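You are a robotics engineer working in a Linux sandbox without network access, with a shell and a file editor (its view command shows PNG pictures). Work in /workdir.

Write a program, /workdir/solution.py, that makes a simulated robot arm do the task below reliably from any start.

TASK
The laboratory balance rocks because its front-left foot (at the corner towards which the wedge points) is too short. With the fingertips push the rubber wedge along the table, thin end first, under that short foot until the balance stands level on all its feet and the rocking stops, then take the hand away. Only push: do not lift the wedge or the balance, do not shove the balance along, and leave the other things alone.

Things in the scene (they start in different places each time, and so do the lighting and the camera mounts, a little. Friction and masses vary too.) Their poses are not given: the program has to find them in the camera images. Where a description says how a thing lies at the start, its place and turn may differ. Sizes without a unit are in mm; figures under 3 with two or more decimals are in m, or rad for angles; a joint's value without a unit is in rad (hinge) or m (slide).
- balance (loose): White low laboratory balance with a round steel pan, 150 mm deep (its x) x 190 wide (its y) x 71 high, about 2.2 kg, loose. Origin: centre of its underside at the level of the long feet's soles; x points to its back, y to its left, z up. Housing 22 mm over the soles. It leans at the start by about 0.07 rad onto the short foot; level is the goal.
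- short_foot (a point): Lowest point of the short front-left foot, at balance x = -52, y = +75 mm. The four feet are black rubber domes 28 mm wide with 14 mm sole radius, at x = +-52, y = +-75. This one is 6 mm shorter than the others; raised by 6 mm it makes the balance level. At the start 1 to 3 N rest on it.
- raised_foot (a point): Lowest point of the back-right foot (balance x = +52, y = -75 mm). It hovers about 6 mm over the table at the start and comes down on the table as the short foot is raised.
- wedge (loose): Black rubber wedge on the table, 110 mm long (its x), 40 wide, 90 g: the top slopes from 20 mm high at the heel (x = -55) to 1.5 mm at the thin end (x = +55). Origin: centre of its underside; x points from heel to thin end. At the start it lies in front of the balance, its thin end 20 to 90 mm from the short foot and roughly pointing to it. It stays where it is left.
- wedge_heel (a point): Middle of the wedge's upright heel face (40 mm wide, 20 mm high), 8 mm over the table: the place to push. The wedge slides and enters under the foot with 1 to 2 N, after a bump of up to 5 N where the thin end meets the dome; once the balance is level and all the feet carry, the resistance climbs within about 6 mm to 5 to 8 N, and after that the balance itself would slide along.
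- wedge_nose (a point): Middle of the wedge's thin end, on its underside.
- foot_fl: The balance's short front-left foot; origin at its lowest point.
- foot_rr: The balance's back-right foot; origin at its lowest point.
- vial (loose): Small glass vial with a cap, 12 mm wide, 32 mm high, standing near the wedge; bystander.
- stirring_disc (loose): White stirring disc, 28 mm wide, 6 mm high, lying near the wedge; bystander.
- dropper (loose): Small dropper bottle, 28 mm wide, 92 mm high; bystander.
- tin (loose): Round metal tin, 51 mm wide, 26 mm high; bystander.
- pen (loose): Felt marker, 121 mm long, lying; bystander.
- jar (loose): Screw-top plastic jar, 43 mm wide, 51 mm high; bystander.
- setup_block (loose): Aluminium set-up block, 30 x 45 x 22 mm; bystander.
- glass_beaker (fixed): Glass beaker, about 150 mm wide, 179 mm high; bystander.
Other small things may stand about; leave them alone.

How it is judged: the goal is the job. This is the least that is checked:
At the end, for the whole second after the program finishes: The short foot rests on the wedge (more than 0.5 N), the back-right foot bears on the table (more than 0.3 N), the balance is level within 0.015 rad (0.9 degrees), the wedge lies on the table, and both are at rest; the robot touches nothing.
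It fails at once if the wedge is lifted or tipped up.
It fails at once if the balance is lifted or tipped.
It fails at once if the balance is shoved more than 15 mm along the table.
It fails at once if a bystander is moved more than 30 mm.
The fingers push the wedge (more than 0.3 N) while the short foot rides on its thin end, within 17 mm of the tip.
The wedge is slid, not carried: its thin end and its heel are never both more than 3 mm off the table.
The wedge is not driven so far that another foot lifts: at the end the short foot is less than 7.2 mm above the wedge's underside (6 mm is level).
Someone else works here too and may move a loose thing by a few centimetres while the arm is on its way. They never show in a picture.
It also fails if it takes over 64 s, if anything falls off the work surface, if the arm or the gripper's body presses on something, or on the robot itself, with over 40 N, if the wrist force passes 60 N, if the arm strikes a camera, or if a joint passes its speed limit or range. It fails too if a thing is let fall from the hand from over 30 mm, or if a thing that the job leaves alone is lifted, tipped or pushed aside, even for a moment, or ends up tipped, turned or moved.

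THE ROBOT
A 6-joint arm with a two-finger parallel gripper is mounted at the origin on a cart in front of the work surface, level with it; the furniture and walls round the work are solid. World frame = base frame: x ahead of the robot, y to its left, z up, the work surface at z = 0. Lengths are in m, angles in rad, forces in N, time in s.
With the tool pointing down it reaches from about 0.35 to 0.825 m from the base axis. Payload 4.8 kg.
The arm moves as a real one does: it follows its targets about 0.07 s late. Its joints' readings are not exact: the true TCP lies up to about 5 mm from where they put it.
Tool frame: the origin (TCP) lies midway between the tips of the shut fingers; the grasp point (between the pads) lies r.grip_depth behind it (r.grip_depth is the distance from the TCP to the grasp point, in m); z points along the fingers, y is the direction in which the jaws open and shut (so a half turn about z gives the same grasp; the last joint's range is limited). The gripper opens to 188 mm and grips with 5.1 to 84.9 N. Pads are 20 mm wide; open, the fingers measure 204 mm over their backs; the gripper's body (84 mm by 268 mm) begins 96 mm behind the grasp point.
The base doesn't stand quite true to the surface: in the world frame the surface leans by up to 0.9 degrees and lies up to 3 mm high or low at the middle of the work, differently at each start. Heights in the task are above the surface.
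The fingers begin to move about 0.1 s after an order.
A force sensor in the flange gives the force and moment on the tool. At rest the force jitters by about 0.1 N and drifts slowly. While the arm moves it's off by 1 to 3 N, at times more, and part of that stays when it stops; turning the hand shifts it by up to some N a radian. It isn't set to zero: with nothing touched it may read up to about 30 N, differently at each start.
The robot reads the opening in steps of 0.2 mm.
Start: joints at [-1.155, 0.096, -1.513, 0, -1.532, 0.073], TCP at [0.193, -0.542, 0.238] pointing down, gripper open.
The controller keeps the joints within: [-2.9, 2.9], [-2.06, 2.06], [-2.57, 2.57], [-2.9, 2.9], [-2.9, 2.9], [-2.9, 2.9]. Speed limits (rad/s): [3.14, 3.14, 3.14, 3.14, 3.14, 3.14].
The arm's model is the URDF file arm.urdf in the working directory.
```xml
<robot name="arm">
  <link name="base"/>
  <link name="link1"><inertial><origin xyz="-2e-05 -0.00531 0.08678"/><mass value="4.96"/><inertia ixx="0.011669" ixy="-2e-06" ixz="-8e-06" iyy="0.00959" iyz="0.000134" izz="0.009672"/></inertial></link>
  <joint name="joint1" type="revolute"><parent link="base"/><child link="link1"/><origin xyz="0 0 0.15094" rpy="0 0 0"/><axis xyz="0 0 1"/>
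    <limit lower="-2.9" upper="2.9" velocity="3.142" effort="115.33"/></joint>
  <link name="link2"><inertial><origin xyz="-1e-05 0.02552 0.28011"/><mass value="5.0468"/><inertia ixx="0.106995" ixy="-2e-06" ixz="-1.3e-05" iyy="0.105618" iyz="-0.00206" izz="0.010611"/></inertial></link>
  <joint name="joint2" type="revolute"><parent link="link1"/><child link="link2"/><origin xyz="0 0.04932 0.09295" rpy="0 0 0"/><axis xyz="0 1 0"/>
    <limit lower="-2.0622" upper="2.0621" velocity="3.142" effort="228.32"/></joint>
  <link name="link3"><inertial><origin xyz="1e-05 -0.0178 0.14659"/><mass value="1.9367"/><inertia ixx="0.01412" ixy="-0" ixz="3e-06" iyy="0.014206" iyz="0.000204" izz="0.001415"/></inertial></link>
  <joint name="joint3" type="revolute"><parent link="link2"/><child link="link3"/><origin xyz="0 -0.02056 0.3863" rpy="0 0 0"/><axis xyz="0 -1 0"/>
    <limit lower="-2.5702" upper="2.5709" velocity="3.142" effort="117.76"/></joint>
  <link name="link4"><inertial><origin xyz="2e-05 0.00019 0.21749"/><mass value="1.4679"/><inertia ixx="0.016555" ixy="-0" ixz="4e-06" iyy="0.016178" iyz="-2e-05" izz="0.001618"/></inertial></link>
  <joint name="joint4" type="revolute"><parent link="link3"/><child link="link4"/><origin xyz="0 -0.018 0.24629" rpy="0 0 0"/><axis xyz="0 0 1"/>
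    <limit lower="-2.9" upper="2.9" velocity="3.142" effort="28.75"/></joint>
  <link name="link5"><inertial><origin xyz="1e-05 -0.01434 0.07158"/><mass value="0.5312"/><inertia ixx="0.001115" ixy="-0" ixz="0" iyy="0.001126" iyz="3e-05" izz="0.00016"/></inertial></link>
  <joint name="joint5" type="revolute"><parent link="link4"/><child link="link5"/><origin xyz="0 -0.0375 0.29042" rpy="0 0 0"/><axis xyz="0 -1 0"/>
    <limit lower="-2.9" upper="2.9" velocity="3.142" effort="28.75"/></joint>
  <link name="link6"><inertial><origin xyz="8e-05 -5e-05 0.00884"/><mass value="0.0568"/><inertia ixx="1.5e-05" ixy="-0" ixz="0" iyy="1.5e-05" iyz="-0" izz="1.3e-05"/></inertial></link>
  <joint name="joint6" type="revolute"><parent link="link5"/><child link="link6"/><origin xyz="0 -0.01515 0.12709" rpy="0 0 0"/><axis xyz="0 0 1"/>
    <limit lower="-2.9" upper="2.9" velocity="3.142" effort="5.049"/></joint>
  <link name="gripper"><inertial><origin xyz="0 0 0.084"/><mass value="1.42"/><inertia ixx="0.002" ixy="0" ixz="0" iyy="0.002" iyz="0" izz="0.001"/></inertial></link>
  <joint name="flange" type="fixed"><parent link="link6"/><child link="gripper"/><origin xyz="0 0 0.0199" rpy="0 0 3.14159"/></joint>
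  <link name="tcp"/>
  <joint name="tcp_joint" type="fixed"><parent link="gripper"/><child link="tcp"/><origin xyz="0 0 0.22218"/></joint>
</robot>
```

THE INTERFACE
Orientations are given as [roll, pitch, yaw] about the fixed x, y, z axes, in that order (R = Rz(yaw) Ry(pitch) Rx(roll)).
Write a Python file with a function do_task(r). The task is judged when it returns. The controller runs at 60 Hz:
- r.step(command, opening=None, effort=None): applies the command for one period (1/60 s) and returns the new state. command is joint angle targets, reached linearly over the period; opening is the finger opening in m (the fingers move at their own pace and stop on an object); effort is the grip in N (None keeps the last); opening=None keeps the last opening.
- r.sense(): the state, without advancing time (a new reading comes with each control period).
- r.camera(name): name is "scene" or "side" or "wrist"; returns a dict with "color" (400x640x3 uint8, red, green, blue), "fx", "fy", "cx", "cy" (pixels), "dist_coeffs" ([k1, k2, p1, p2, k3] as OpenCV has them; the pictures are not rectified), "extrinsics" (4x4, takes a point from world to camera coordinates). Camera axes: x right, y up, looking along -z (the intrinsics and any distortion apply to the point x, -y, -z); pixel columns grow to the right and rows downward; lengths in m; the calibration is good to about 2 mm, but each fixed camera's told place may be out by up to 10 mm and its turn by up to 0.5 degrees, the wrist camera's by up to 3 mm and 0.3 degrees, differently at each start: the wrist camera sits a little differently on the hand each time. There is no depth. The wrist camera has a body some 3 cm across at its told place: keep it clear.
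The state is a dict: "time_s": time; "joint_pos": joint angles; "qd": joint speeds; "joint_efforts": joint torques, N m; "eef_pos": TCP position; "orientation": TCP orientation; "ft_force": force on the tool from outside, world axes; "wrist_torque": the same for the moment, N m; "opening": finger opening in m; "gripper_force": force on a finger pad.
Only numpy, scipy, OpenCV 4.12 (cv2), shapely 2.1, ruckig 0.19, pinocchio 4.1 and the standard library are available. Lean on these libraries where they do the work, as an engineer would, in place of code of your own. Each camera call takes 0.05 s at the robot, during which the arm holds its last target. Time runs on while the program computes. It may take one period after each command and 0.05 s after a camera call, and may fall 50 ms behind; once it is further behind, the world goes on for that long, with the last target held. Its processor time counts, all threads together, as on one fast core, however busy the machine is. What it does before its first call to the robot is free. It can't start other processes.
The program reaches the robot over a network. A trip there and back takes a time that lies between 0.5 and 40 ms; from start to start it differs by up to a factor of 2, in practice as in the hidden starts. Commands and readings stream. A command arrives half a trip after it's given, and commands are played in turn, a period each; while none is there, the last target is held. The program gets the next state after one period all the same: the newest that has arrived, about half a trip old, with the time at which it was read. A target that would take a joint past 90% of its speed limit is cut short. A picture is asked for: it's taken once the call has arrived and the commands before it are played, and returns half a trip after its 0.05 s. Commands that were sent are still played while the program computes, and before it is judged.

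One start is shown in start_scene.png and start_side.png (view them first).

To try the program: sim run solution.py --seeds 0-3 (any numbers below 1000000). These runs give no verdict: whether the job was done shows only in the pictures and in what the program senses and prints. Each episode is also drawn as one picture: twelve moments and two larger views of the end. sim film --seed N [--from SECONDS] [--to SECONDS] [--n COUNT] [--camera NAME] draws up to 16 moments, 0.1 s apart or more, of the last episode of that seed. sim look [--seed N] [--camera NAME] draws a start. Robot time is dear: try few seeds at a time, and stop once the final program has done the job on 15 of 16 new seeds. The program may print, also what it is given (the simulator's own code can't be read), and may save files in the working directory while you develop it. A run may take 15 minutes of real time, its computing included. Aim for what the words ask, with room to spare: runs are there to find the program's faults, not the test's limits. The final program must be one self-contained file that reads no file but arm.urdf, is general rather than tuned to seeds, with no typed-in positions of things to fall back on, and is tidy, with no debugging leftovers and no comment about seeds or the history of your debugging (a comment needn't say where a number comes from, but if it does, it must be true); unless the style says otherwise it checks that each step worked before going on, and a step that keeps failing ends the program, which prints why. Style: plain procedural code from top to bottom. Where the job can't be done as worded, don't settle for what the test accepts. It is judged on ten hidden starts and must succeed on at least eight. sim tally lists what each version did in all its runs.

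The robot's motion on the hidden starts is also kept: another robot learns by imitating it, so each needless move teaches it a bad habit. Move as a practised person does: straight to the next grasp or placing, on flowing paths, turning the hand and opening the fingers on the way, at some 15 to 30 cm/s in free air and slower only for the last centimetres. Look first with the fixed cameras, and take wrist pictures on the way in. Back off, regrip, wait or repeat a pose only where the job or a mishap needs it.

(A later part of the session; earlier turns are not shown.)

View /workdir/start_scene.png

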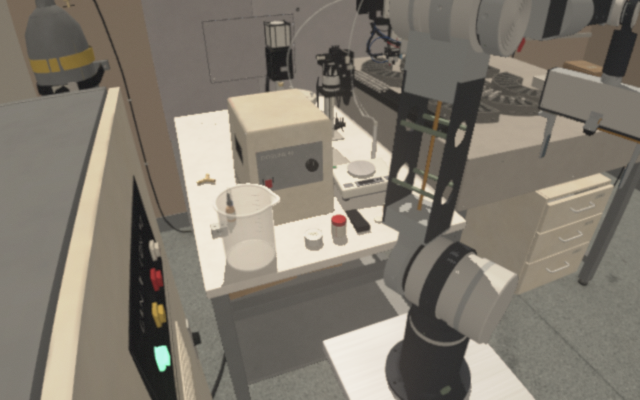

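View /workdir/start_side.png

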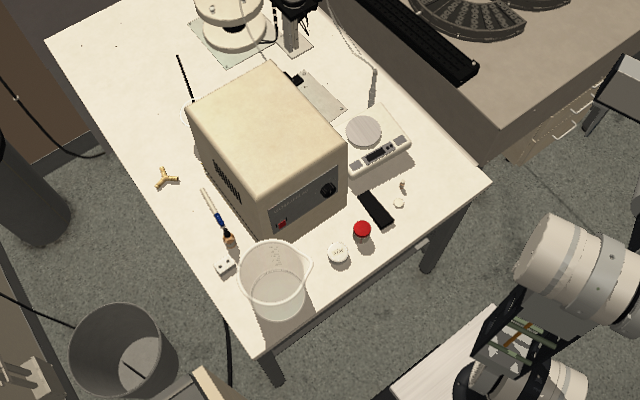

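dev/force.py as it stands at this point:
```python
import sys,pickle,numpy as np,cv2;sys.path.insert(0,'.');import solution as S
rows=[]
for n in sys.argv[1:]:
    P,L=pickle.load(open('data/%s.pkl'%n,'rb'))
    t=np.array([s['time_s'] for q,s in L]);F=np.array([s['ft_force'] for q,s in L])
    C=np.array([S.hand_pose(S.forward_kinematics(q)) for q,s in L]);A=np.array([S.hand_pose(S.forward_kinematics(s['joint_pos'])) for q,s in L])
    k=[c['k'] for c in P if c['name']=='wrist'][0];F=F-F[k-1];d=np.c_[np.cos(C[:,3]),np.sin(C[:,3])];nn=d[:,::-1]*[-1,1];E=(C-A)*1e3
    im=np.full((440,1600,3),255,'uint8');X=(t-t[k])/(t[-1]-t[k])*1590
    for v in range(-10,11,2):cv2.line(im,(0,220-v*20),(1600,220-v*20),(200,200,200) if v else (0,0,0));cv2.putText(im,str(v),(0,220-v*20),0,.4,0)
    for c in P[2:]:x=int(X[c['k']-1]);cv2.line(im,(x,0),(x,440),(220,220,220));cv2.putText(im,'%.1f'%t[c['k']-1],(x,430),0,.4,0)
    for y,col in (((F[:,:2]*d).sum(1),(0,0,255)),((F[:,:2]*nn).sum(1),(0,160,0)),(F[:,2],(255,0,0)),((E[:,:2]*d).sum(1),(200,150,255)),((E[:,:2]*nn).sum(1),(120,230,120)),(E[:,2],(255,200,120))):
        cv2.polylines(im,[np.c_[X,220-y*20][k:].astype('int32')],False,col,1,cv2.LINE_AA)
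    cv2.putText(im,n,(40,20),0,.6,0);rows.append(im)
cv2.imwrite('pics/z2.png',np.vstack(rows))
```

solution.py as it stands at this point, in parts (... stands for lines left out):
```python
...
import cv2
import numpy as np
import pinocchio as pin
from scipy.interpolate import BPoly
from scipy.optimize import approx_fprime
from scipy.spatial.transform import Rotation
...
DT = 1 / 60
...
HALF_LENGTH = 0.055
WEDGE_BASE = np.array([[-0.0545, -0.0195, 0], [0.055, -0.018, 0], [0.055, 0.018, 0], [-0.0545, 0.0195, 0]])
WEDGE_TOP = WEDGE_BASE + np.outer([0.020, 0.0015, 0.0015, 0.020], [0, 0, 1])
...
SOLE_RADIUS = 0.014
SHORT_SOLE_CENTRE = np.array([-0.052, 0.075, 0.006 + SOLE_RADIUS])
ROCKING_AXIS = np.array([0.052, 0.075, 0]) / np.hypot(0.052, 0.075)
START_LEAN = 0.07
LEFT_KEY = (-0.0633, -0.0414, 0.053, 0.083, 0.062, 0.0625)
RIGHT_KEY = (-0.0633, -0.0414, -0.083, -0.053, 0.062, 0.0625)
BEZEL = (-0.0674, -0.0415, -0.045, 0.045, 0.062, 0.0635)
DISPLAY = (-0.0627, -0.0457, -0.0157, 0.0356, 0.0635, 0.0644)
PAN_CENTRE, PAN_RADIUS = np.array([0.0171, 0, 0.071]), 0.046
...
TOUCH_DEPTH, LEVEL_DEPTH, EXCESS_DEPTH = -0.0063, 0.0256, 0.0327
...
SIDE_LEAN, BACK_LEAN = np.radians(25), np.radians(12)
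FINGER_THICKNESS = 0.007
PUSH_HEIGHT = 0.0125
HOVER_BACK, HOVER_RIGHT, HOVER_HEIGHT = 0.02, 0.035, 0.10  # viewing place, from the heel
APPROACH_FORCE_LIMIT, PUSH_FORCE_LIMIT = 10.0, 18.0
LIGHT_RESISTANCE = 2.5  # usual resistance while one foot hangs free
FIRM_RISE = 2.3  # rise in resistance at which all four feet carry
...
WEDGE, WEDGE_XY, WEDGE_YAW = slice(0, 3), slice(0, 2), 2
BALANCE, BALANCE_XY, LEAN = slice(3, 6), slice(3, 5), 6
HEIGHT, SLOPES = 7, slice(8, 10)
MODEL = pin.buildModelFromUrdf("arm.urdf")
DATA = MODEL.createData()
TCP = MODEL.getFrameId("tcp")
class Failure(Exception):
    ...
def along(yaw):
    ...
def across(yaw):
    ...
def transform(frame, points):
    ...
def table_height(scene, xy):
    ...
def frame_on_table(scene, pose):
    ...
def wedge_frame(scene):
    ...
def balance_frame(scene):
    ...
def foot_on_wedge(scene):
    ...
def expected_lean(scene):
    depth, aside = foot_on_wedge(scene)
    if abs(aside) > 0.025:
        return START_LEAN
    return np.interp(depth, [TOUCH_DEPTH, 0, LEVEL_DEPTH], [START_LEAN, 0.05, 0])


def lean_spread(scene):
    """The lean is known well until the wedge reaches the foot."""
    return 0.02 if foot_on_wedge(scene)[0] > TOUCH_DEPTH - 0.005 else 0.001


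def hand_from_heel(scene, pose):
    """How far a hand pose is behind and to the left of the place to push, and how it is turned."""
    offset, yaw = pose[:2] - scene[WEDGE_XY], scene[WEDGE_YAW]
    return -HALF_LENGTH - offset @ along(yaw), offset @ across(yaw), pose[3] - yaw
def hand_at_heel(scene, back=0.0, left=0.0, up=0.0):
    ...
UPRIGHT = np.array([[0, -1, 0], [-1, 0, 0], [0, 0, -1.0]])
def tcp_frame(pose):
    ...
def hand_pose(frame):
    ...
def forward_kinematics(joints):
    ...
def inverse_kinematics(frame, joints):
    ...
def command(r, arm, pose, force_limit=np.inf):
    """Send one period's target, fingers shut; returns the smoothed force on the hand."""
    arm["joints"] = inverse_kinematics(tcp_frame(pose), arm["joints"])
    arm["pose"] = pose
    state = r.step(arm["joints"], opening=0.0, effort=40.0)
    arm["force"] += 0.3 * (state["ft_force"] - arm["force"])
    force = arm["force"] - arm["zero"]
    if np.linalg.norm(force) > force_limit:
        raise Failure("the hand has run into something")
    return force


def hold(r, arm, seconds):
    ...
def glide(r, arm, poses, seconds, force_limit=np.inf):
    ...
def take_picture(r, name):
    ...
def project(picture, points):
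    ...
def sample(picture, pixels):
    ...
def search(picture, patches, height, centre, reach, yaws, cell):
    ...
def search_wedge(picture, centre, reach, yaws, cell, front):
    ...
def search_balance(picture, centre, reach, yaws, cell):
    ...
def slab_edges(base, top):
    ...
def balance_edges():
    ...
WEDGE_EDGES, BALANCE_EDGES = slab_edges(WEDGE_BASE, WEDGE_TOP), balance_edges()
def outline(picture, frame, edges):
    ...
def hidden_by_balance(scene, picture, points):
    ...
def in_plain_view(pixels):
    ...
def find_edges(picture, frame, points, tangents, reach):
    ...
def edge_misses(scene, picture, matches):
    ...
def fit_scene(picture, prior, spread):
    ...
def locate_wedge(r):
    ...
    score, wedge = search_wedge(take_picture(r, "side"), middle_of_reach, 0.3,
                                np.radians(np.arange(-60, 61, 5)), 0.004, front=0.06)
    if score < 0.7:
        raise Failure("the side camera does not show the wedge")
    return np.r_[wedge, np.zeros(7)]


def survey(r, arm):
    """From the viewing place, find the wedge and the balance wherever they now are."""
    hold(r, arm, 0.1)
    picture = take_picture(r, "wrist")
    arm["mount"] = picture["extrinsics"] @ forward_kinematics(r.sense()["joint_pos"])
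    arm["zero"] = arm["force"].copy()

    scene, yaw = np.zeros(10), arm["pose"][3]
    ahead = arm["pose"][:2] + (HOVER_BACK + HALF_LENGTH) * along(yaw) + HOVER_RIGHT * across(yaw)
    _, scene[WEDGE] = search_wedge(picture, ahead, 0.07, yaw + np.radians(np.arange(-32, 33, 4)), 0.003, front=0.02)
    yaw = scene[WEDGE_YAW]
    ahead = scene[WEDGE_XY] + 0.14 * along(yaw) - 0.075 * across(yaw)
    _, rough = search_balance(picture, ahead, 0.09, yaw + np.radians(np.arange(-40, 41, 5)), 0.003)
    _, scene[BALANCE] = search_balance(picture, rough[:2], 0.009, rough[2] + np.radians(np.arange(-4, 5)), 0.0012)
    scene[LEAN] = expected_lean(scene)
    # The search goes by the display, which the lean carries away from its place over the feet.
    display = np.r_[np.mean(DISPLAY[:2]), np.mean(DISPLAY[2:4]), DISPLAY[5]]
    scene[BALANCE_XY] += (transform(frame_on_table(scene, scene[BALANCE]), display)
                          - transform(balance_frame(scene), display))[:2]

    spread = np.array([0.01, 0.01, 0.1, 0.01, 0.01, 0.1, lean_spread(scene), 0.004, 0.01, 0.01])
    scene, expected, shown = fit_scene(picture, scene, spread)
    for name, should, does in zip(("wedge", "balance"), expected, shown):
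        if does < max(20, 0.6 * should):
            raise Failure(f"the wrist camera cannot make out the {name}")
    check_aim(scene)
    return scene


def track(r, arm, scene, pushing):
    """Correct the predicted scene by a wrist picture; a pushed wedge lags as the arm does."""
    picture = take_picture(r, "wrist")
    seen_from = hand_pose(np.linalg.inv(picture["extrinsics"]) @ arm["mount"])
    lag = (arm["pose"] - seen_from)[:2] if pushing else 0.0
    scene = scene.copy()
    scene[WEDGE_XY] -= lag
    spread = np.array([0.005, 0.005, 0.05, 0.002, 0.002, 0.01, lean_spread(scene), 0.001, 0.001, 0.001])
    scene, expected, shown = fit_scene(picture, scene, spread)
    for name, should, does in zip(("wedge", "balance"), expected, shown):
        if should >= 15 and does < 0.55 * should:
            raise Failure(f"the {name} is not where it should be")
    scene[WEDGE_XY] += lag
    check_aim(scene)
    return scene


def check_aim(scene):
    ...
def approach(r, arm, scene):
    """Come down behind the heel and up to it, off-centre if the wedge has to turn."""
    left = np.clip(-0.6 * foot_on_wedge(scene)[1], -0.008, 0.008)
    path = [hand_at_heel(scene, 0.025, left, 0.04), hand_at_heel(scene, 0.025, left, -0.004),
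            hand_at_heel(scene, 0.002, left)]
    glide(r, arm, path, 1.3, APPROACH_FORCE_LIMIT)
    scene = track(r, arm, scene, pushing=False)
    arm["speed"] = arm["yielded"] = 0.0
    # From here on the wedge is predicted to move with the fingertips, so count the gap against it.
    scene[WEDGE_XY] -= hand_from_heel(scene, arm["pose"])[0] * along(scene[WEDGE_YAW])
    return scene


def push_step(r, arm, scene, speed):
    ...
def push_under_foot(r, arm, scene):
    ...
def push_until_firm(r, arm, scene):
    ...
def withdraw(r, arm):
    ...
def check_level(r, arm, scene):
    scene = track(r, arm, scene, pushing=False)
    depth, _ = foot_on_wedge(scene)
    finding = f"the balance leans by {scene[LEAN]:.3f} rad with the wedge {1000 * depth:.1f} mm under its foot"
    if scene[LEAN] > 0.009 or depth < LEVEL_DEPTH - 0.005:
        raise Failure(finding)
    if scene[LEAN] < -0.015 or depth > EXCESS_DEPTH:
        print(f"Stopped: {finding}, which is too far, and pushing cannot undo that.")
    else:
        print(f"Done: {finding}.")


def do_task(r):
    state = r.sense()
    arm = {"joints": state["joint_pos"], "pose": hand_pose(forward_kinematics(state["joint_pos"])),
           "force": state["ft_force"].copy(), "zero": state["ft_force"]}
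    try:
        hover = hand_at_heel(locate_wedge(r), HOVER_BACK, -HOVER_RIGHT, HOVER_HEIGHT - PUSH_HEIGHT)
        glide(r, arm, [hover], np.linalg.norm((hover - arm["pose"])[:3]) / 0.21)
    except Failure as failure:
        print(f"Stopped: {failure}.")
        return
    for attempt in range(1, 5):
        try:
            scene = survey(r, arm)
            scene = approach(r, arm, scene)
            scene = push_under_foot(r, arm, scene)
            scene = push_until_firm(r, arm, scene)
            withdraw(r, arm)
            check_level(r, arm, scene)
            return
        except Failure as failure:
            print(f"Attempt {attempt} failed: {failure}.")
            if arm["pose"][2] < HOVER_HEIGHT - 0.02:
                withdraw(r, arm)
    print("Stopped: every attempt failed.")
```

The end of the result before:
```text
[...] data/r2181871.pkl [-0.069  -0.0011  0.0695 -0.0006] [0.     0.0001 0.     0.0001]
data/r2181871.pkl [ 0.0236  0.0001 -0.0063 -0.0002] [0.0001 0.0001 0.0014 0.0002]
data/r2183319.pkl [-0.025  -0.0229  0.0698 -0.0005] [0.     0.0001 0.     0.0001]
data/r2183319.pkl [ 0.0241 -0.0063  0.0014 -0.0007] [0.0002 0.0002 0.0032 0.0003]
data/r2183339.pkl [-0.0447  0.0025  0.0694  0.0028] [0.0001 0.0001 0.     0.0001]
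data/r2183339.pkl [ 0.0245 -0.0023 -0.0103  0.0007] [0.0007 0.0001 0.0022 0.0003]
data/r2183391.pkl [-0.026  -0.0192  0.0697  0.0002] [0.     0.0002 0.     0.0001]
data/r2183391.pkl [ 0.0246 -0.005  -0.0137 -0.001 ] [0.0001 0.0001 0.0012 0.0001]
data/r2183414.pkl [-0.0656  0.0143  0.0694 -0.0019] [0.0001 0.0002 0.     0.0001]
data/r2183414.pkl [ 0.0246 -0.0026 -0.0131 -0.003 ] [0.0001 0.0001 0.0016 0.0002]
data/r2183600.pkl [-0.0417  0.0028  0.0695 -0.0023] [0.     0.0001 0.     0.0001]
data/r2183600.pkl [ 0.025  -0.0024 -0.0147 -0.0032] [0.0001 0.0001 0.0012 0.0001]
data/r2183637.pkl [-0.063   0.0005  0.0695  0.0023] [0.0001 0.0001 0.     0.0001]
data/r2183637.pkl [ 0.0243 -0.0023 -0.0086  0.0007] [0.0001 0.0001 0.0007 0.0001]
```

```bash
cd /workdir; python3 - <<'E'
s=open('solution.py').read()
def rep(a,b):
    global s
    assert s.count(a)==1,a;s=s.replace(a,b)
rep("def survey(r, arm):","def survey(r, arm, slopes):")
rep("scene, yaw = np.zeros(10), arm","scene, yaw = np.r_[np.zeros(8), slopes], arm")
rep("survey(r, arm)\n","survey(r, arm, scene[SLOPES])\n")
rep("        hover = hand_at_heel(locate_wedge(r), ","        scene = locate_wedge(r)\n        hover = hand_at_heel(scene, ")
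rep('''def lean_spread(scene):
    """The lean is known well until the wedge reaches the foot."""
    return 0.02 if foot_on_wedge(scene)[0] > TOUCH_DEPTH - 0.005 else 0.001
''','''def may_touch(scene):
    """Whether the wedge may have reached the foot; until then the balance's lean is known."""
    return foot_on_wedge(scene)[0] > TOUCH_DEPTH - 0.005
''')
rep('''    spread = np.array([0.01, 0.01, 0.1, 0.01, 0.01, 0.1, lean_spread(scene), 0.004, 0.01, 0.01])
''','''    # One picture can tell either the balance's lean or the table's slopes.
    lean_spread, slope_spread = (0.02, 0.001) if may_touch(scene) else (0.001, 0.01)
    spread = np.array([0.01, 0.01, 0.1, 0.01, 0.01, 0.1, lean_spread, 0.004, slope_spread, slope_spread])
''')
rep("    spread = np.array([0.005, 0.005, 0.05, 0.002, 0.002, 0.01, lean_spread(scene),","    lean_spread = 0.02 if may_touch(scene) else 0.001\n    spread = np.array([0.005, 0.005, 0.05, 0.002, 0.002, 0.01, lean_spread,")
open('solution.py','w').write(s)
E
cat >> dev/wrap.py <<'E'
_fit=fit_scene
def fit_scene(*a):
    s,e,n=_fit(*a);print(e,n,s.round(4),np.round(foot_on_wedge(s),4));return s,e,n
E
for v in "0.03,0:5" "0,-0.025:6"; do cat solution.py dev/wrap.py > dev/spoof.py; cat >> dev/spoof.py <<E
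_sv=survey;_n=[0]
def survey(*a):
    s=_sv(*a);_n[0]+=1
    if _n[0]==1:s[:2]+=[${v%:*}]
    return s
E
sim run dev/spoof.py --seeds ${v#*:}; done | tee out.txt; python3 dev/force.py $(grep saved out.txt | awk '{print $2}')
```

View /workdir/pics/z2.png

```text
seed 5: ran (11.37 s, 0.09 s of it while the program computed)
  peaks (forces smoothed over 0.04 s; joint_speed as a share of its limit): {'wrist_N': 55.53, 'joint_speed': 0.25}
  printed:
    [ 73 124] [ 71 114] [ 0.5049 -0.1156 -0.1644  0.6299 -0.2161 -0.3026  0.0692 -0.005   0.0013  0.0074] [-0.0434  0.0028]
    Attempt 1 failed: the hand has run into something.
    [ 73 125] [ 73 115] [ 0.5046 -0.1156 -0.1516  0.6296 -0.216  -0.3028  0.0692 -0.0048  0.0005  0.0071] [-0.0435  0.0017]
    [62 48] [62 48] [ 0.505  -0.1148 -0.1543  0.6309 -0.2146 -0.2991  0.0691 -0.0044  0.0008  0.0068] [-0.044   0.0024]
    [51 76] [51 76] [ 0.5358 -0.1185 -0.1388  0.6302 -0.2148 -0.3005  0.0695 -0.0042  0.0012  0.0068] [-0.0125  0.0002]
    [39 91] [39 86] [ 0.5589 -0.1212 -0.1336  0.6298 -0.2152 -0.2994  0.0212 -0.0043  0.0013  0.0062] [ 0.0112 -0.0012]
    [ 43 137] [ 42 127] [ 0.572  -0.1238 -0.1351  0.6297 -0.2164 -0.3023 -0.0011 -0.0049  0.0011  0.0056] [ 0.0242 -0.0015]
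    Done: the balance leans by -0.001 rad with the wedge 24.2 mm under its foot.
    saved r2186543
seed 5 drawn, picture: /workdir/pics/film_14_5.png
1 run
seed 6: ran (12.45 s, 0.13 s of it while the program computed)
  peaks (forces smoothed over 0.04 s; joint_speed as a share of its limit): {'wrist_N': 6.11, 'joint_speed': 0.21}
  printed:
    [ 72 108] [ 72 101] [ 0.5132 -0.1625 -0.0419  0.6896 -0.2397 -0.0793  0.0695  0.0022  0.0084  0.0001] [-0.0751  0.0073]
    [59 23] [ 4 22] [ 0.5127 -0.1893 -0.0378  0.6903 -0.2389 -0.0821  0.0694  0.0028  0.0084  0.0001] [-0.0755  0.0345]
    Attempt 1 failed: the wedge is not where it should be.
    [ 63 124] [ 63 109] [ 0.5128 -0.1625 -0.0437  0.6887 -0.2403 -0.0854  0.0694  0.0026  0.0045 -0.003 ] [-0.0751  0.0072]
    [61 21] [61 21] [ 0.5134 -0.1621 -0.0412  0.6892 -0.2392 -0.0851  0.0693  0.0034  0.0046 -0.003 ] [-0.075   0.0076]
    [60 48] [60 48] [ 0.5437 -0.162  -0.0177  0.6904 -0.2384 -0.0752  0.0699  0.0032  0.0045 -0.0034] [-0.0453  0.0043]
    [39 81] [39 79] [ 0.5997 -0.1604  0.0089  0.6891 -0.2392 -0.0772  0.0148  0.003   0.0046 -0.0037] [ 0.0118 -0.0003]
    [ 41 137] [ 41 114] [ 0.6125 -0.1614  0.0239  0.6889 -0.2404 -0.0809 -0.0079  0.0026  0.0046 -0.0042] [ 0.0244 -0.0007]
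    Done: the balance leans by -0.008 rad with the wedge 24.4 mm under its foot.
    saved r2187004
seed 6 drawn, picture: /workdir/pics/film_15_6.png
1 run
```

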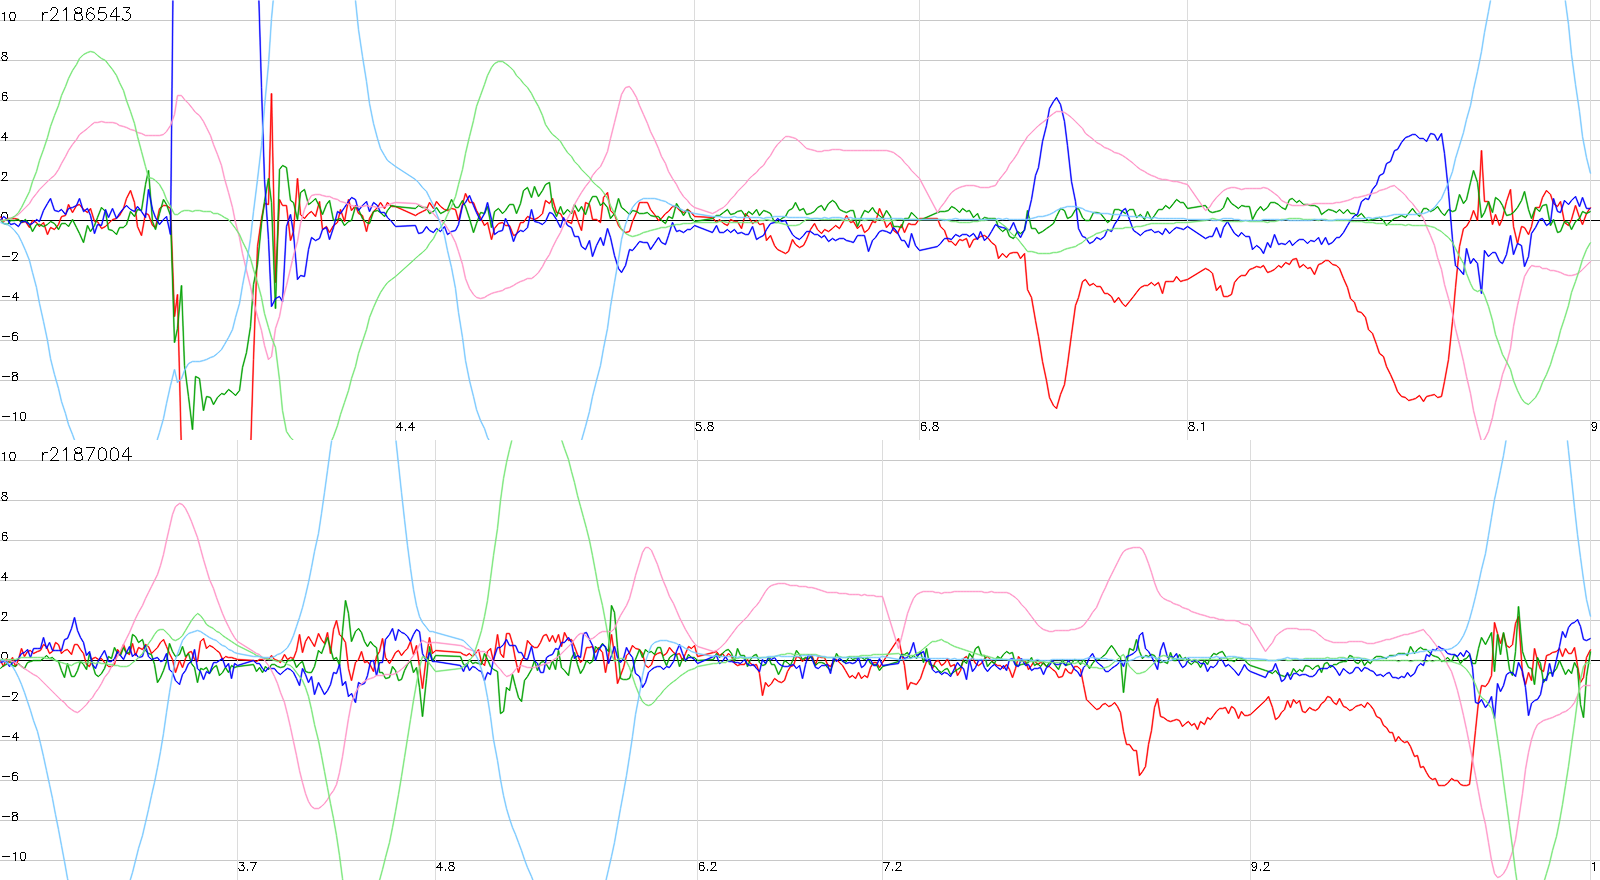

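```bash
cd /workdir; python3 - <<'E'
s=open('solution.py').read()
def rep(a,b):
    global s
    assert s.count(a)==1,a;s=s.replace(a,b)
rep('''> force_limit:
''','''> force_limit:
        # The target runs ahead of the arm: take it back at once, or the force keeps growing.
        arm["pose"] = hand_pose(forward_kinematics(state["joint_pos"])) + [0, 0, 0.001, 0, 0, 0]
''')
rep("hand_at_heel(scene, 0.025, left, 0.04), hand_at_heel(scene, 0.025, left, -0.004),","hand_at_heel(scene, 0.025, left, 0.06), hand_at_heel(scene, 0.025, left, 0.008),")
rep("path, 1.3,","path, 1.4,")
rep("scene[LEAN] > 0.009","scene[LEAN] > 0.011")
open('solution.py','w').write(s)
E
cat solution.py dev/wrap.py > dev/spoof.py; cat >> dev/spoof.py <<E
_sv=survey;_n=[0]
def survey(*a):
    s=_sv(*a);_n[0]+=1
    if _n[0]==1:s[:2]+=[0.03,0]
    return s
E
sim run dev/spoof.py --seeds 5; cat solution.py
```

```text
seed 5: ran (11.65 s, 0.09 s of it while the program computed)
  peaks (forces smoothed over 0.04 s; joint_speed as a share of its limit): {'wrist_N': 39.75, 'joint_speed': 0.25}
  printed:
    [ 73 124] [ 71 114] [ 0.5049 -0.1156 -0.1644  0.6299 -0.2161 -0.3026  0.0692 -0.005   0.0013  0.0074] [-0.0434  0.0028]
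    Attempt 1 failed: the hand has run into something.
    [ 73 125] [ 73 113] [ 0.5036 -0.1154 -0.1742  0.6301 -0.2158 -0.3006  0.0693 -0.0053  0.0042  0.0083] [-0.0447  0.0041]
    [61 48] [61 48] [ 0.5041 -0.1144 -0.1775  0.6319 -0.2142 -0.2956  0.0692 -0.0049  0.0045  0.0079] [-0.0453  0.0049]
    [51 76] [51 74] [ 0.5348 -0.1183 -0.1497  0.631  -0.2144 -0.2979  0.0695 -0.0046  0.0048  0.0079] [-0.0139  0.0012]
    [38 91] [38 86] [ 0.5591 -0.1212 -0.1384  0.6303 -0.2149 -0.2963  0.0196 -0.0046  0.0048  0.0072] [ 0.0112 -0.0007]
    [ 43 137] [ 43 125] [ 0.5726 -0.1237 -0.1376  0.6301 -0.216  -0.3006 -0.0041 -0.0053  0.0045  0.0066] [ 0.0246 -0.0012]
    Done: the balance leans by -0.004 rad with the wedge 24.6 mm under its foot.
    saved r2187644
seed 5 drawn, picture: /workdir/pics/film_16_5.png
1 run
"""Level a rocking balance by pushing a rubber wedge under its short foot.

The side camera finds the wedge. From then on the wrist camera measures the wedge and the
balance together, by fitting their edges. The shut fingertips push the heel, steer the thin
end to the foot, and stop when the resistance climbs, which shows that all four feet carry.
"""
import cv2
import numpy as np
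import pinocchio as pin
from scipy.interpolate import BPoly
from scipy.optimize import approx_fprime
from scipy.spatial.transform import Rotation

cv2.setNumThreads(1)
DT = 1 / 60

# The wedge, in its own frame; it is a little narrower at the thin end than at the heel.
HALF_LENGTH = 0.055
WEDGE_BASE = np.array([[-0.0545, -0.0195, 0], [0.055, -0.018, 0], [0.055, 0.018, 0], [-0.0545, 0.0195, 0]])
WEDGE_TOP = WEDGE_BASE + np.outer([0.020, 0.0015, 0.0015, 0.020], [0, 0, 1])

# The balance, in its own frame. The plates on its top are (x0, x1, y0, y1, z0, z1); they and
# the pan were measured in wrist pictures.
SOLE_RADIUS = 0.014
SHORT_SOLE_CENTRE = np.array([-0.052, 0.075, 0.006 + SOLE_RADIUS])
ROCKING_AXIS = np.array([0.052, 0.075, 0]) / np.hypot(0.052, 0.075)
START_LEAN = 0.07
LEFT_KEY = (-0.0633, -0.0414, 0.053, 0.083, 0.062, 0.0625)
RIGHT_KEY = (-0.0633, -0.0414, -0.083, -0.053, 0.062, 0.0625)
BEZEL = (-0.0674, -0.0415, -0.045, 0.045, 0.062, 0.0635)
DISPLAY = (-0.0627, -0.0457, -0.0157, 0.0356, 0.0635, 0.0644)
PAN_CENTRE, PAN_RADIUS = np.array([0.0171, 0, 0.071]), 0.046

# Depth is how far the wedge's thin end is past the short foot's lowest point. By their shapes
# the two meet at the first depth, the foot is 6 mm up at the second and 7.2 mm at the third.
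TOUCH_DEPTH, LEVEL_DEPTH, EXCESS_DEPTH = -0.0063, 0.0256, 0.0327

# The hand pushes with its long side along the wedge, leaning right and a little back: that
# keeps its wide body clear of the apparatus on the left and gives the camera a good view.
SIDE_LEAN, BACK_LEAN = np.radians(25), np.radians(12)
FINGER_THICKNESS = 0.007
PUSH_HEIGHT = 0.0125
HOVER_BACK, HOVER_RIGHT, HOVER_HEIGHT = 0.02, 0.035, 0.10  # viewing place, from the heel
APPROACH_FORCE_LIMIT, PUSH_FORCE_LIMIT = 10.0, 18.0
LIGHT_RESISTANCE = 2.5  # usual resistance while one foot hangs free
FIRM_RISE = 2.3  # rise in resistance at which all four feet carry

# The scene is a vector: wedge x, y, yaw; balance x, y, yaw; its lean; the table's height
# under the wedge and its slopes along x and y.
WEDGE, WEDGE_XY, WEDGE_YAW = slice(0, 3), slice(0, 2), 2
BALANCE, BALANCE_XY, LEAN = slice(3, 6), slice(3, 5), 6
HEIGHT, SLOPES = 7, slice(8, 10)

MODEL = pin.buildModelFromUrdf("arm.urdf")
DATA = MODEL.createData()
TCP = MODEL.getFrameId("tcp")


class Failure(Exception):
    """A step that cannot be done; the text says why."""


# ---------------------------------------------------------------- geometry

def along(yaw):
    return np.array([np.cos(yaw), np.sin(yaw)])


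def across(yaw):
    return np.array([-np.sin(yaw), np.cos(yaw)])


def transform(frame, points):
    return points @ frame[:3, :3].T + frame[:3, 3]


def table_height(scene, xy):
    return scene[HEIGHT] + scene[SLOPES] @ (xy - scene[WEDGE_XY])


def frame_on_table(scene, pose):
    """Frame of a thing that stands on the table at pose (x, y, yaw)."""
    frame = np.eye(4)
    slope_x, slope_y = scene[SLOPES]
    frame[:3, :3] = pin.rpy.rpyToMatrix(slope_y, -slope_x, 0) @ pin.rpy.rpyToMatrix(0, 0, pose[2])
    frame[:3, 3] = pose[0], pose[1], table_height(scene, pose[:2])
    return frame


def wedge_frame(scene):
    return frame_on_table(scene, scene[WEDGE])


def balance_frame(scene):
    """The balance rocks about the line through its front-right and back-left soles."""
    rock = np.eye(4)
    rock[:3, :3] = pin.exp3(-scene[LEAN] * ROCKING_AXIS)
    rock[:3, 3] = SOLE_RADIUS * (np.array([0, 0, 1]) - rock[:3, 2])
    return frame_on_table(scene, scene[BALANCE]) @ rock


def foot_on_wedge(scene):
    """Depth, and how far the short foot is to the left of the wedge's middle line."""
    offset = transform(balance_frame(scene), SHORT_SOLE_CENTRE)[:2] - scene[WEDGE_XY]
    return HALF_LENGTH - offset @ along(scene[WEDGE_YAW]), offset @ across(scene[WEDGE_YAW])


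def expected_lean(scene):
    depth, aside = foot_on_wedge(scene)
    if abs(aside) > 0.025:
        return START_LEAN
    return np.interp(depth, [TOUCH_DEPTH, 0, LEVEL_DEPTH], [START_LEAN, 0.05, 0])


def may_touch(scene):
    """Whether the wedge may have reached the foot; until then the balance's lean is known."""
    return foot_on_wedge(scene)[0] > TOUCH_DEPTH - 0.005


def hand_from_heel(scene, pose):
    """How far a hand pose is behind and to the left of the place to push, and how it is turned."""
    offset, yaw = pose[:2] - scene[WEDGE_XY], scene[WEDGE_YAW]
    return -HALF_LENGTH - offset @ along(yaw), offset @ across(yaw), pose[3] - yaw


def hand_at_heel(scene, back=0.0, left=0.0, up=0.0):
    """Hand pose at an offset from the place to push."""
    yaw = scene[WEDGE_YAW]
    xy = scene[WEDGE_XY] - (HALF_LENGTH + back) * along(yaw) + left * across(yaw)
    return np.array([*xy, table_height(scene, xy) + PUSH_HEIGHT + up, yaw, SIDE_LEAN, BACK_LEAN])


# ---------------------------------------------------------------- arm
# A hand pose is x, y, z of the fingertips' leading edge, push heading, side lean, back lean.

UPRIGHT = np.array([[0, -1, 0], [-1, 0, 0], [0, 0, -1.0]])


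def tcp_frame(pose):
    frame = np.eye(4)
    frame[:3, :3] = Rotation.from_euler("ZXY", pose[3:] * [1, 1, -1]).as_matrix() @ UPRIGHT
    frame[:3, 3] = pose[:3] + FINGER_THICKNESS * frame[:3, 1]
    return frame


def hand_pose(frame):
    angles = Rotation.from_matrix(frame[:3, :3] @ UPRIGHT.T).as_euler("ZXY") * [1, 1, -1]
    return np.r_[frame[:3, 3] - FINGER_THICKNESS * frame[:3, 1], angles]


def forward_kinematics(joints):
    pin.framesForwardKinematics(MODEL, DATA, joints)
    return DATA.oMf[TCP].homogeneous


def inverse_kinematics(frame, joints):
    for _ in range(20):
        error = pin.log6(pin.SE3(np.linalg.inv(forward_kinematics(joints)) @ frame)).vector
        if np.abs(error).max() < 1e-6:
            if np.all(np.abs(joints) < MODEL.upperPositionLimit - 0.02):
                return joints
            break
        joints = joints + np.linalg.solve(pin.computeFrameJacobian(MODEL, DATA, joints, TCP), error)
    raise Failure("the wedge is out of the arm's reach")


def command(r, arm, pose, force_limit=np.inf):
    """Send one period's target, fingers shut; returns the smoothed force on the hand."""
    arm["joints"] = inverse_kinematics(tcp_frame(pose), arm["joints"])
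    arm["pose"] = pose
    state = r.step(arm["joints"], opening=0.0, effort=40.0)
    arm["force"] += 0.3 * (state["ft_force"] - arm["force"])
    force = arm["force"] - arm["zero"]
    if np.linalg.norm(force) > force_limit:
        # The target runs ahead of the arm: take it back at once, or the force keeps growing.
        arm["pose"] = hand_pose(forward_kinematics(state["joint_pos"])) + [0, 0, 0.001, 0, 0, 0]
        raise Failure("the hand has run into something")
    return force


def hold(r, arm, seconds):
    for _ in range(round(seconds / DT)):
        command(r, arm, arm["pose"])


def glide(r, arm, poses, seconds, force_limit=np.inf):
    """Follow the Bezier curve from here over the poses, from rest to rest."""
    count = round(seconds / DT)
    curve = BPoly(np.array([arm["pose"], *poses])[:, None], [0, 1])
    for t in np.arange(1, count + 1) / count:
        command(r, arm, curve(t ** 3 * (10 - 15 * t + 6 * t * t)), force_limit)


# ---------------------------------------------------------------- vision

def take_picture(r, name):
    picture = r.camera(name)
    grey = cv2.cvtColor(picture["color"], cv2.COLOR_RGB2GRAY).astype(np.float32)
    picture["grey"] = cv2.GaussianBlur(grey, (5, 5), 0.7)
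    picture["eye"] = np.linalg.inv(picture["extrinsics"])[:3, 3]
    return picture


def project(picture, points):
    seen = transform(picture["extrinsics"], points)
    ray = seen[..., :2] / seen[..., 2:] * [-1, 1]
    r2 = (ray * ray).sum(-1, keepdims=True)
    k1, k2, _, _, k3 = picture["dist_coeffs"]
    ray = ray * (1 + r2 * (k1 + r2 * (k2 + r2 * k3)))
    return ray * [picture["fx"], picture["fy"]] + [picture["cx"], picture["cy"]]


def sample(picture, pixels):
    return cv2.remap(picture["grey"], pixels.astype(np.float32), None, cv2.INTER_CUBIC,
                     borderMode=cv2.BORDER_REPLICATE).clip(0)


def search(picture, patches, height, centre, reach, yaws, cell):
    """Match a flat pattern against top-down views of the picture; returns score and x, y, yaw.

    The pattern is a list of (x0, x1, y0, y1, shade), the first one being its background.
    """
    xs, ys = np.arange(*patches[0][:2], cell), np.arange(*patches[0][2:4], cell)
    pattern = np.zeros((len(xs), len(ys)), np.float32)
    for x0, x1, y0, y1, shade in patches:
        pattern[np.outer((xs >= x0) & (xs < x1), (ys >= y0) & (ys < y1))] = shade
    pattern = cv2.GaussianBlur(pattern, (0, 0), 0.6)
    grid = np.stack(np.meshgrid(np.arange(xs[0] - reach, xs[-1] + reach, cell),
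                                np.arange(ys[0] - reach, ys[-1] + reach, cell), indexing="ij"), -1)
    matches = []
    for yaw in yaws:
        axes = np.array([along(yaw), across(yaw)])
        points = np.dstack([centre + grid @ axes, np.full(grid.shape[:2], height)])
        view = np.log(sample(picture, project(picture, points)) + 15)
        _, score, _, (j, i) = cv2.minMaxLoc(cv2.matchTemplate(view, pattern, cv2.TM_CCOEFF_NORMED))
        matches.append((score, *(centre + (np.array([i, j]) * cell - reach) @ axes), yaw))
    score, *pose = max(matches)
    return score, np.array(pose)


def search_wedge(picture, centre, reach, yaws, cell, front):
    """Find the wedge by its outline from the heel up to x = front."""
    patches = [(-0.064, front, -0.029, 0.029, 1), (-HALF_LENGTH, HALF_LENGTH, -0.02, 0.02, 0)]
    return search(picture, patches, 0.009, centre, reach, yaws, cell)


def search_balance(picture, centre, reach, yaws, cell):
    """Find the balance by its left key and its display."""
    patches = [(-0.070, -0.034, -0.045, 0.089, 1), (*LEFT_KEY[:4], 0.55), (*BEZEL[:4], 0.55), (*DISPLAY[:4], 0)]
    return search(picture, patches, 0.060, centre, reach, yaws, cell)


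def slab_edges(base, top):
    """Samples round a slab: for each, the point and direction of the lower and the upper edge."""
    edges = []
    for corner in range(4):
        sides = [(face[corner], face[(corner + 1) % 4] - face[corner]) for face in (base, top)]
        length = np.linalg.norm(sides[0][1])
        for share in np.linspace(0.003 / length, 1 - 0.003 / length, round(length / 0.004)):
            edges.append([(start + share * side, side / length) for start, side in sides])
    return np.array(edges)


def balance_edges():
    """The plates and the pan's far rim, without the bezel's edges that run close by the display."""
    plates = [slab_edges(*(np.array([[x0, y0, z], [x1, y0, z], [x1, y1, z], [x0, y1, z]]) for z in heights))
              for x0, x1, y0, y1, *heights in (LEFT_KEY, RIGHT_KEY, DISPLAY, BEZEL)]
    bezel_y = plates[-1][:, 0, 0, 1]
    plates[-1] = plates[-1][(bezel_y < DISPLAY[2] - 0.004) | (bezel_y > DISPLAY[3] + 0.004)]
    far_rim = [2 * [(PAN_CENTRE + PAN_RADIUS * np.r_[along(a), 0], np.r_[across(a), 0])]
               for a in np.linspace(-0.5, 2.2, 25)]
    return np.vstack([*plates, far_rim])


WEDGE_EDGES, BALANCE_EDGES = slab_edges(WEDGE_BASE, WEDGE_TOP), balance_edges()


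def outline(picture, frame, edges):
    """A slab's side that faces the camera ends at its lower edge, the others at their upper."""
    eye = transform(np.linalg.inv(frame), picture["eye"])
    facing = np.cross(eye - edges[:, 0, 0], edges[:, 0, 1])[:, 2] > 0
    return np.where(facing[:, None, None], edges[:, 0], edges[:, 1]).transpose(1, 0, 2)


def hidden_by_balance(scene, picture, points):
    """Which points have the balance's housing between them and the camera."""
    to_balance = np.linalg.inv(balance_frame(scene))
    points, eye = transform(to_balance, points), transform(to_balance, picture["eye"])
    hidden = np.zeros(len(points), bool)
    for z in (0.022, 0.042, 0.062):
        crossing = points + (eye - points) * (z - points[:, 2:]) / (eye[2] - points[:, 2:])
        hidden |= np.all(np.abs(crossing[:, :2]) < [0.079, 0.099], axis=1)
    return hidden


def in_plain_view(pixels):
    """Inside the wrist picture and clear of the shut fingers and the gripper's body."""
    u, v = pixels.T
    fingers = (v > 222) & (np.abs(u - 320) < 20 + 0.5 * (v - 222))
    return (u > 8) & (u < 632) & (v > 8) & (v < 295) & ~fingers


def find_edges(picture, frame, points, tangents, reach):
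    """Look across each model edge for the innermost clear step from dark to light.

    Returns the places found, the normals in the picture, and which were in view and found.
    """
    pixels = project(picture, transform(frame, points))
    tangent = project(picture, transform(frame, points + 0.001 * tangents)) - pixels
    normal = tangent[:, ::-1] * [-1, 1] / np.linalg.norm(tangent, axis=1, keepdims=True)
    offsets = np.arange(-reach - 1, reach + 1.1, 0.5)
    profile = sample(picture, pixels[:, None] + offsets[:, None] * normal[:, None])
    rise = profile[:, 2:] - profile[:, :-2]
    contrast = (rise / (profile[:, 2:] + profile[:, :-2] + 30))[:, 1:-1]
    peaks = (rise[:, 1:-1] >= rise[:, :-2]) & (rise[:, 1:-1] > rise[:, 2:])
    peaks &= (rise[:, 1:-1] > 6) & (contrast > 0.03) & (contrast > 0.4 * contrast.max(1, keepdims=True))
    index, rows = peaks.argmax(1), np.arange(len(points))
    before, top, after = (rise[rows, index + k] for k in range(3))
    offset = offsets[index + 2] + 0.25 * (after - before) / np.maximum(2 * top - before - after, 1e-3)
    return pixels + offset[:, None] * normal, normal, in_plain_view(pixels), peaks.any(1)


def edge_misses(scene, picture, matches):
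    """Per thing, how many pixels each of its model edge points lies off the edge found for it."""
    return [((project(picture, transform(frame_of(scene), points)) - found) * normals).sum(1)
            for frame_of, points, found, normals in matches]


def fit_scene(picture, prior, spread):
    """Fit the scene to the edges in a wrist picture, held to the prior scene by its spread.

    Returns the scene and, for the wedge and the balance, the numbers of edge points that
    should show and that do.
    """
    scene = prior
    for reach in (8, 4, 2):
        matches, expected = [], []
        for frame_of, edges in ((wedge_frame, WEDGE_EDGES), (balance_frame, BALANCE_EDGES)):
            frame = frame_of(scene)
            points, tangents = outline(picture, frame, edges)
            found, normals, in_view, clear = find_edges(picture, frame, points, tangents, reach)
            if frame_of is wedge_frame:
                in_view &= ~hidden_by_balance(scene, picture, transform(frame, points))
            use = in_view & clear
            matches.append((frame_of, points[use], found[use], normals[use]))
            expected.append(in_view.sum())
        misses = np.concatenate(edge_misses(scene, picture, matches))
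        if len(misses) < 10:
            return prior, np.array(expected), np.zeros(2)
        jacobian = spread * approx_fprime(scene, lambda s: np.concatenate(edge_misses(s, picture, matches)))
        change = (scene - prior) / spread
        misses -= jacobian @ change
        # Reweighted least squares, ever less tolerant of stray edges such as shadows.
        for tolerance in np.geomspace(reach, reach / 5, 5):
            weighted = 4 * jacobian.T / (1 + ((misses + jacobian @ change) / tolerance) ** 2)
            change = -np.linalg.solve(weighted @ jacobian + np.eye(len(scene)), weighted @ misses)
        scene = prior + spread * change
    shown = [np.sum(np.abs(miss) < 0.9) for miss in edge_misses(scene, picture, matches)]
    return scene, np.array(expected), np.array(shown)


# ---------------------------------------------------------------- the job

def locate_wedge(r):
    """A first, rough scene from the side camera. The heel is the end nearer the robot."""
    middle_of_reach = np.array([0.58, 0])
    score, wedge = search_wedge(take_picture(r, "side"), middle_of_reach, 0.3,
                                np.radians(np.arange(-60, 61, 5)), 0.004, front=0.06)
    if score < 0.7:
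        raise Failure("the side camera does not show the wedge")
    return np.r_[wedge, np.zeros(7)]


def survey(r, arm, slopes):
    """From the viewing place, find the wedge and the balance wherever they now are."""
    hold(r, arm, 0.1)
    picture = take_picture(r, "wrist")
    arm["mount"] = picture["extrinsics"] @ forward_kinematics(r.sense()["joint_pos"])
    arm["zero"] = arm["force"].copy()

    scene, yaw = np.r_[np.zeros(8), slopes], arm["pose"][3]
    ahead = arm["pose"][:2] + (HOVER_BACK + HALF_LENGTH) * along(yaw) + HOVER_RIGHT * across(yaw)
    _, scene[WEDGE] = search_wedge(picture, ahead, 0.07, yaw + np.radians(np.arange(-32, 33, 4)), 0.003, front=0.02)
    yaw = scene[WEDGE_YAW]
    ahead = scene[WEDGE_XY] + 0.14 * along(yaw) - 0.075 * across(yaw)
    _, rough = search_balance(picture, ahead, 0.09, yaw + np.radians(np.arange(-40, 41, 5)), 0.003)
    _, scene[BALANCE] = search_balance(picture, rough[:2], 0.009, rough[2] + np.radians(np.arange(-4, 5)), 0.0012)
    scene[LEAN] = expected_lean(scene)
    # The search goes by the display, which the lean carries away from its place over the feet.
    display = np.r_[np.mean(DISPLAY[:2]), np.mean(DISPLAY[2:4]), DISPLAY[5]]
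    scene[BALANCE_XY] += (transform(frame_on_table(scene, scene[BALANCE]), display)
                          - transform(balance_frame(scene), display))[:2]

    # One picture can tell either the balance's lean or the table's slopes.
    lean_spread, slope_spread = (0.02, 0.001) if may_touch(scene) else (0.001, 0.01)
    spread = np.array([0.01, 0.01, 0.1, 0.01, 0.01, 0.1, lean_spread, 0.004, slope_spread, slope_spread])
    scene, expected, shown = fit_scene(picture, scene, spread)
    for name, should, does in zip(("wedge", "balance"), expected, shown):
        if does < max(20, 0.6 * should):
            raise Failure(f"the wrist camera cannot make out the {name}")
    check_aim(scene)
    return scene


def track(r, arm, scene, pushing):
    """Correct the predicted scene by a wrist picture; a pushed wedge lags as the arm does."""
    picture = take_picture(r, "wrist")
    seen_from = hand_pose(np.linalg.inv(picture["extrinsics"]) @ arm["mount"])
    lag = (arm["pose"] - seen_from)[:2] if pushing else 0.0
    scene = scene.copy()
    scene[WEDGE_XY] -= lag
    lean_spread = 0.02 if may_touch(scene) else 0.001
    spread = np.array([0.005, 0.005, 0.05, 0.002, 0.002, 0.01, lean_spread, 0.001, 0.001, 0.001])
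    scene, expected, shown = fit_scene(picture, scene, spread)
    for name, should, does in zip(("wedge", "balance"), expected, shown):
        if should >= 15 and does < 0.55 * should:
            raise Failure(f"the {name} is not where it should be")
    scene[WEDGE_XY] += lag
    check_aim(scene)
    return scene


def check_aim(scene):
    depth, aside = foot_on_wedge(scene)
    if depth > 0 and abs(aside) > 0.019:
        raise Failure("the wedge has missed the foot")


def approach(r, arm, scene):
    """Come down behind the heel and up to it, off-centre if the wedge has to turn."""
    left = np.clip(-0.6 * foot_on_wedge(scene)[1], -0.008, 0.008)
    path = [hand_at_heel(scene, 0.025, left, 0.06), hand_at_heel(scene, 0.025, left, 0.008),
            hand_at_heel(scene, 0.002, left)]
    glide(r, arm, path, 1.4, APPROACH_FORCE_LIMIT)
    scene = track(r, arm, scene, pushing=False)
    arm["speed"] = arm["yielded"] = 0.0
    # From here on the wedge is predicted to move with the fingertips, so count the gap against it.
    scene[WEDGE_XY] -= hand_from_heel(scene, arm["pose"])[0] * along(scene[WEDGE_YAW])
    return scene


def push_step(r, arm, scene, speed):
    """Push for one period. Moves the scene's wedge on with the hand and returns the resistance."""
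    arm["speed"] += np.clip(speed - arm["speed"], -0.15 * DT, 0.15 * DT)
    step = arm["speed"] * DT
    back, left, skew = hand_from_heel(scene, arm["pose"])

    # The thin end heads for the foot; the heel swings the other way only if that is not enough.
    depth, aside = foot_on_wedge(scene)
    bearing = aside / max(-depth, 0.02) if depth < TOUCH_DEPTH else 0.0
    nose_drift = np.clip(bearing, -0.4, 0.4)
    heel_drift = np.clip(np.clip(bearing, -0.3, 0.3) - bearing, -0.45, 0.45)
    forward, leftward = along(scene[WEDGE_YAW]), across(scene[WEDGE_YAW])
    shift = step * (forward + (nose_drift + heel_drift) / 2 * leftward)
    scene[HEIGHT] += scene[SLOPES] @ shift
    scene[WEDGE_XY] += shift
    scene[WEDGE_YAW] += step * (nose_drift - heel_drift) / (2 * HALF_LENGTH)
    scene[LEAN] = expected_lean(scene)

    # Under load the fingertips press the wedge down on the table: yield to that a little, and
    # leave the friction that it adds out of the resistance.
    pressing = np.clip(arm["force"][2] - arm["zero"][2] - 1.0, 0, 5)
    rise = 0.1 * (0.0003 * pressing - arm["yielded"])
    arm["yielded"] += rise

    pose = hand_at_heel(scene, back, left)
    pose[2] = arm["pose"][2] + scene[SLOPES] @ (pose[:2] - arm["pose"][:2]) + rise
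    pose[3] += skew * (1 - step / 0.03)
    force = command(r, arm, pose, PUSH_FORCE_LIMIT)
    return -force[:2] @ forward - 0.6 * force[2]


def push_under_foot(r, arm, scene):
    """Push until the foot rides on the slope, with a look every few centimetres."""
    balance_place = scene[BALANCE_XY].copy()
    for _ in range(12):
        depth, aside = foot_on_wedge(scene)
        if depth > 0.005:
            return scene
        next_look = depth + (0.015 if abs(aside) > 0.3 * abs(depth) else 0.035)
        if next_look > TOUCH_DEPTH - 0.002:
            next_look = 0.012
        while (depth := foot_on_wedge(scene)[0]) < next_look:
            push_step(r, arm, scene, 0.045 if depth < -0.016 else 0.02)
        scene = track(r, arm, scene, pushing=True)
        if np.linalg.norm(scene[BALANCE_XY] - balance_place) > 0.005:
            raise Failure("the wedge pushes the balance along")
    raise Failure("the wedge does not get under the foot")


def push_until_firm(r, arm, scene):
    """Push on until the resistance climbs well above what it was while one foot hung free."""
    light = [LIGHT_RESISTANCE]
    while (depth := foot_on_wedge(scene)[0]) < EXCESS_DEPTH - 0.003:
        resistance = push_step(r, arm, scene, 0.02 if depth < 0.018 else 0.012)
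        if depth < 0.019:
            light.append(resistance)
        elif depth > LEVEL_DEPTH - 0.001 and resistance > np.median(light) + FIRM_RISE:
            break
    scene[WEDGE_XY] -= 0.002 * along(scene[WEDGE_YAW])  # the arm gives a little under the load
    return scene


def withdraw(r, arm):
    """Straight back from the heel and up to the viewing place."""
    clear = arm["pose"].copy()
    clear[:2] -= HOVER_BACK * along(clear[3])
    above = clear.copy()
    above[:3] = *(clear[:2] - HOVER_RIGHT * across(clear[3])), HOVER_HEIGHT
    glide(r, arm, [clear, above], 0.9)


def check_level(r, arm, scene):
    scene = track(r, arm, scene, pushing=False)
    depth, _ = foot_on_wedge(scene)
    finding = f"the balance leans by {scene[LEAN]:.3f} rad with the wedge {1000 * depth:.1f} mm under its foot"
    if scene[LEAN] > 0.011 or depth < LEVEL_DEPTH - 0.005:
        raise Failure(finding)
    if scene[LEAN] < -0.015 or depth > EXCESS_DEPTH:
        print(f"Stopped: {finding}, which is too far, and pushing cannot undo that.")
    else:
        print(f"Done: {finding}.")


def do_task(r):
    state = r.sense()
    arm = {"joints": state["joint_pos"], "pose": hand_pose(forward_kinematics(state["joint_pos"])),
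           "force": state["ft_force"].copy(), "zero": state["ft_force"]}
    try:
        scene = locate_wedge(r)
        hover = hand_at_heel(scene, HOVER_BACK, -HOVER_RIGHT, HOVER_HEIGHT - PUSH_HEIGHT)
        glide(r, arm, [hover], np.linalg.norm((hover - arm["pose"])[:3]) / 0.21)
    except Failure as failure:
        print(f"Stopped: {failure}.")
        return
    for attempt in range(1, 5):
        try:
            scene = survey(r, arm, scene[SLOPES])
            scene = approach(r, arm, scene)
            scene = push_under_foot(r, arm, scene)
            scene = push_until_firm(r, arm, scene)
            withdraw(r, arm)
            check_level(r, arm, scene)
            return
        except Failure as failure:
            print(f"Attempt {attempt} failed: {failure}.")
            if arm["pose"][2] < HOVER_HEIGHT - 0.02:
                withdraw(r, arm)
    print("Stopped: every attempt failed.")
```

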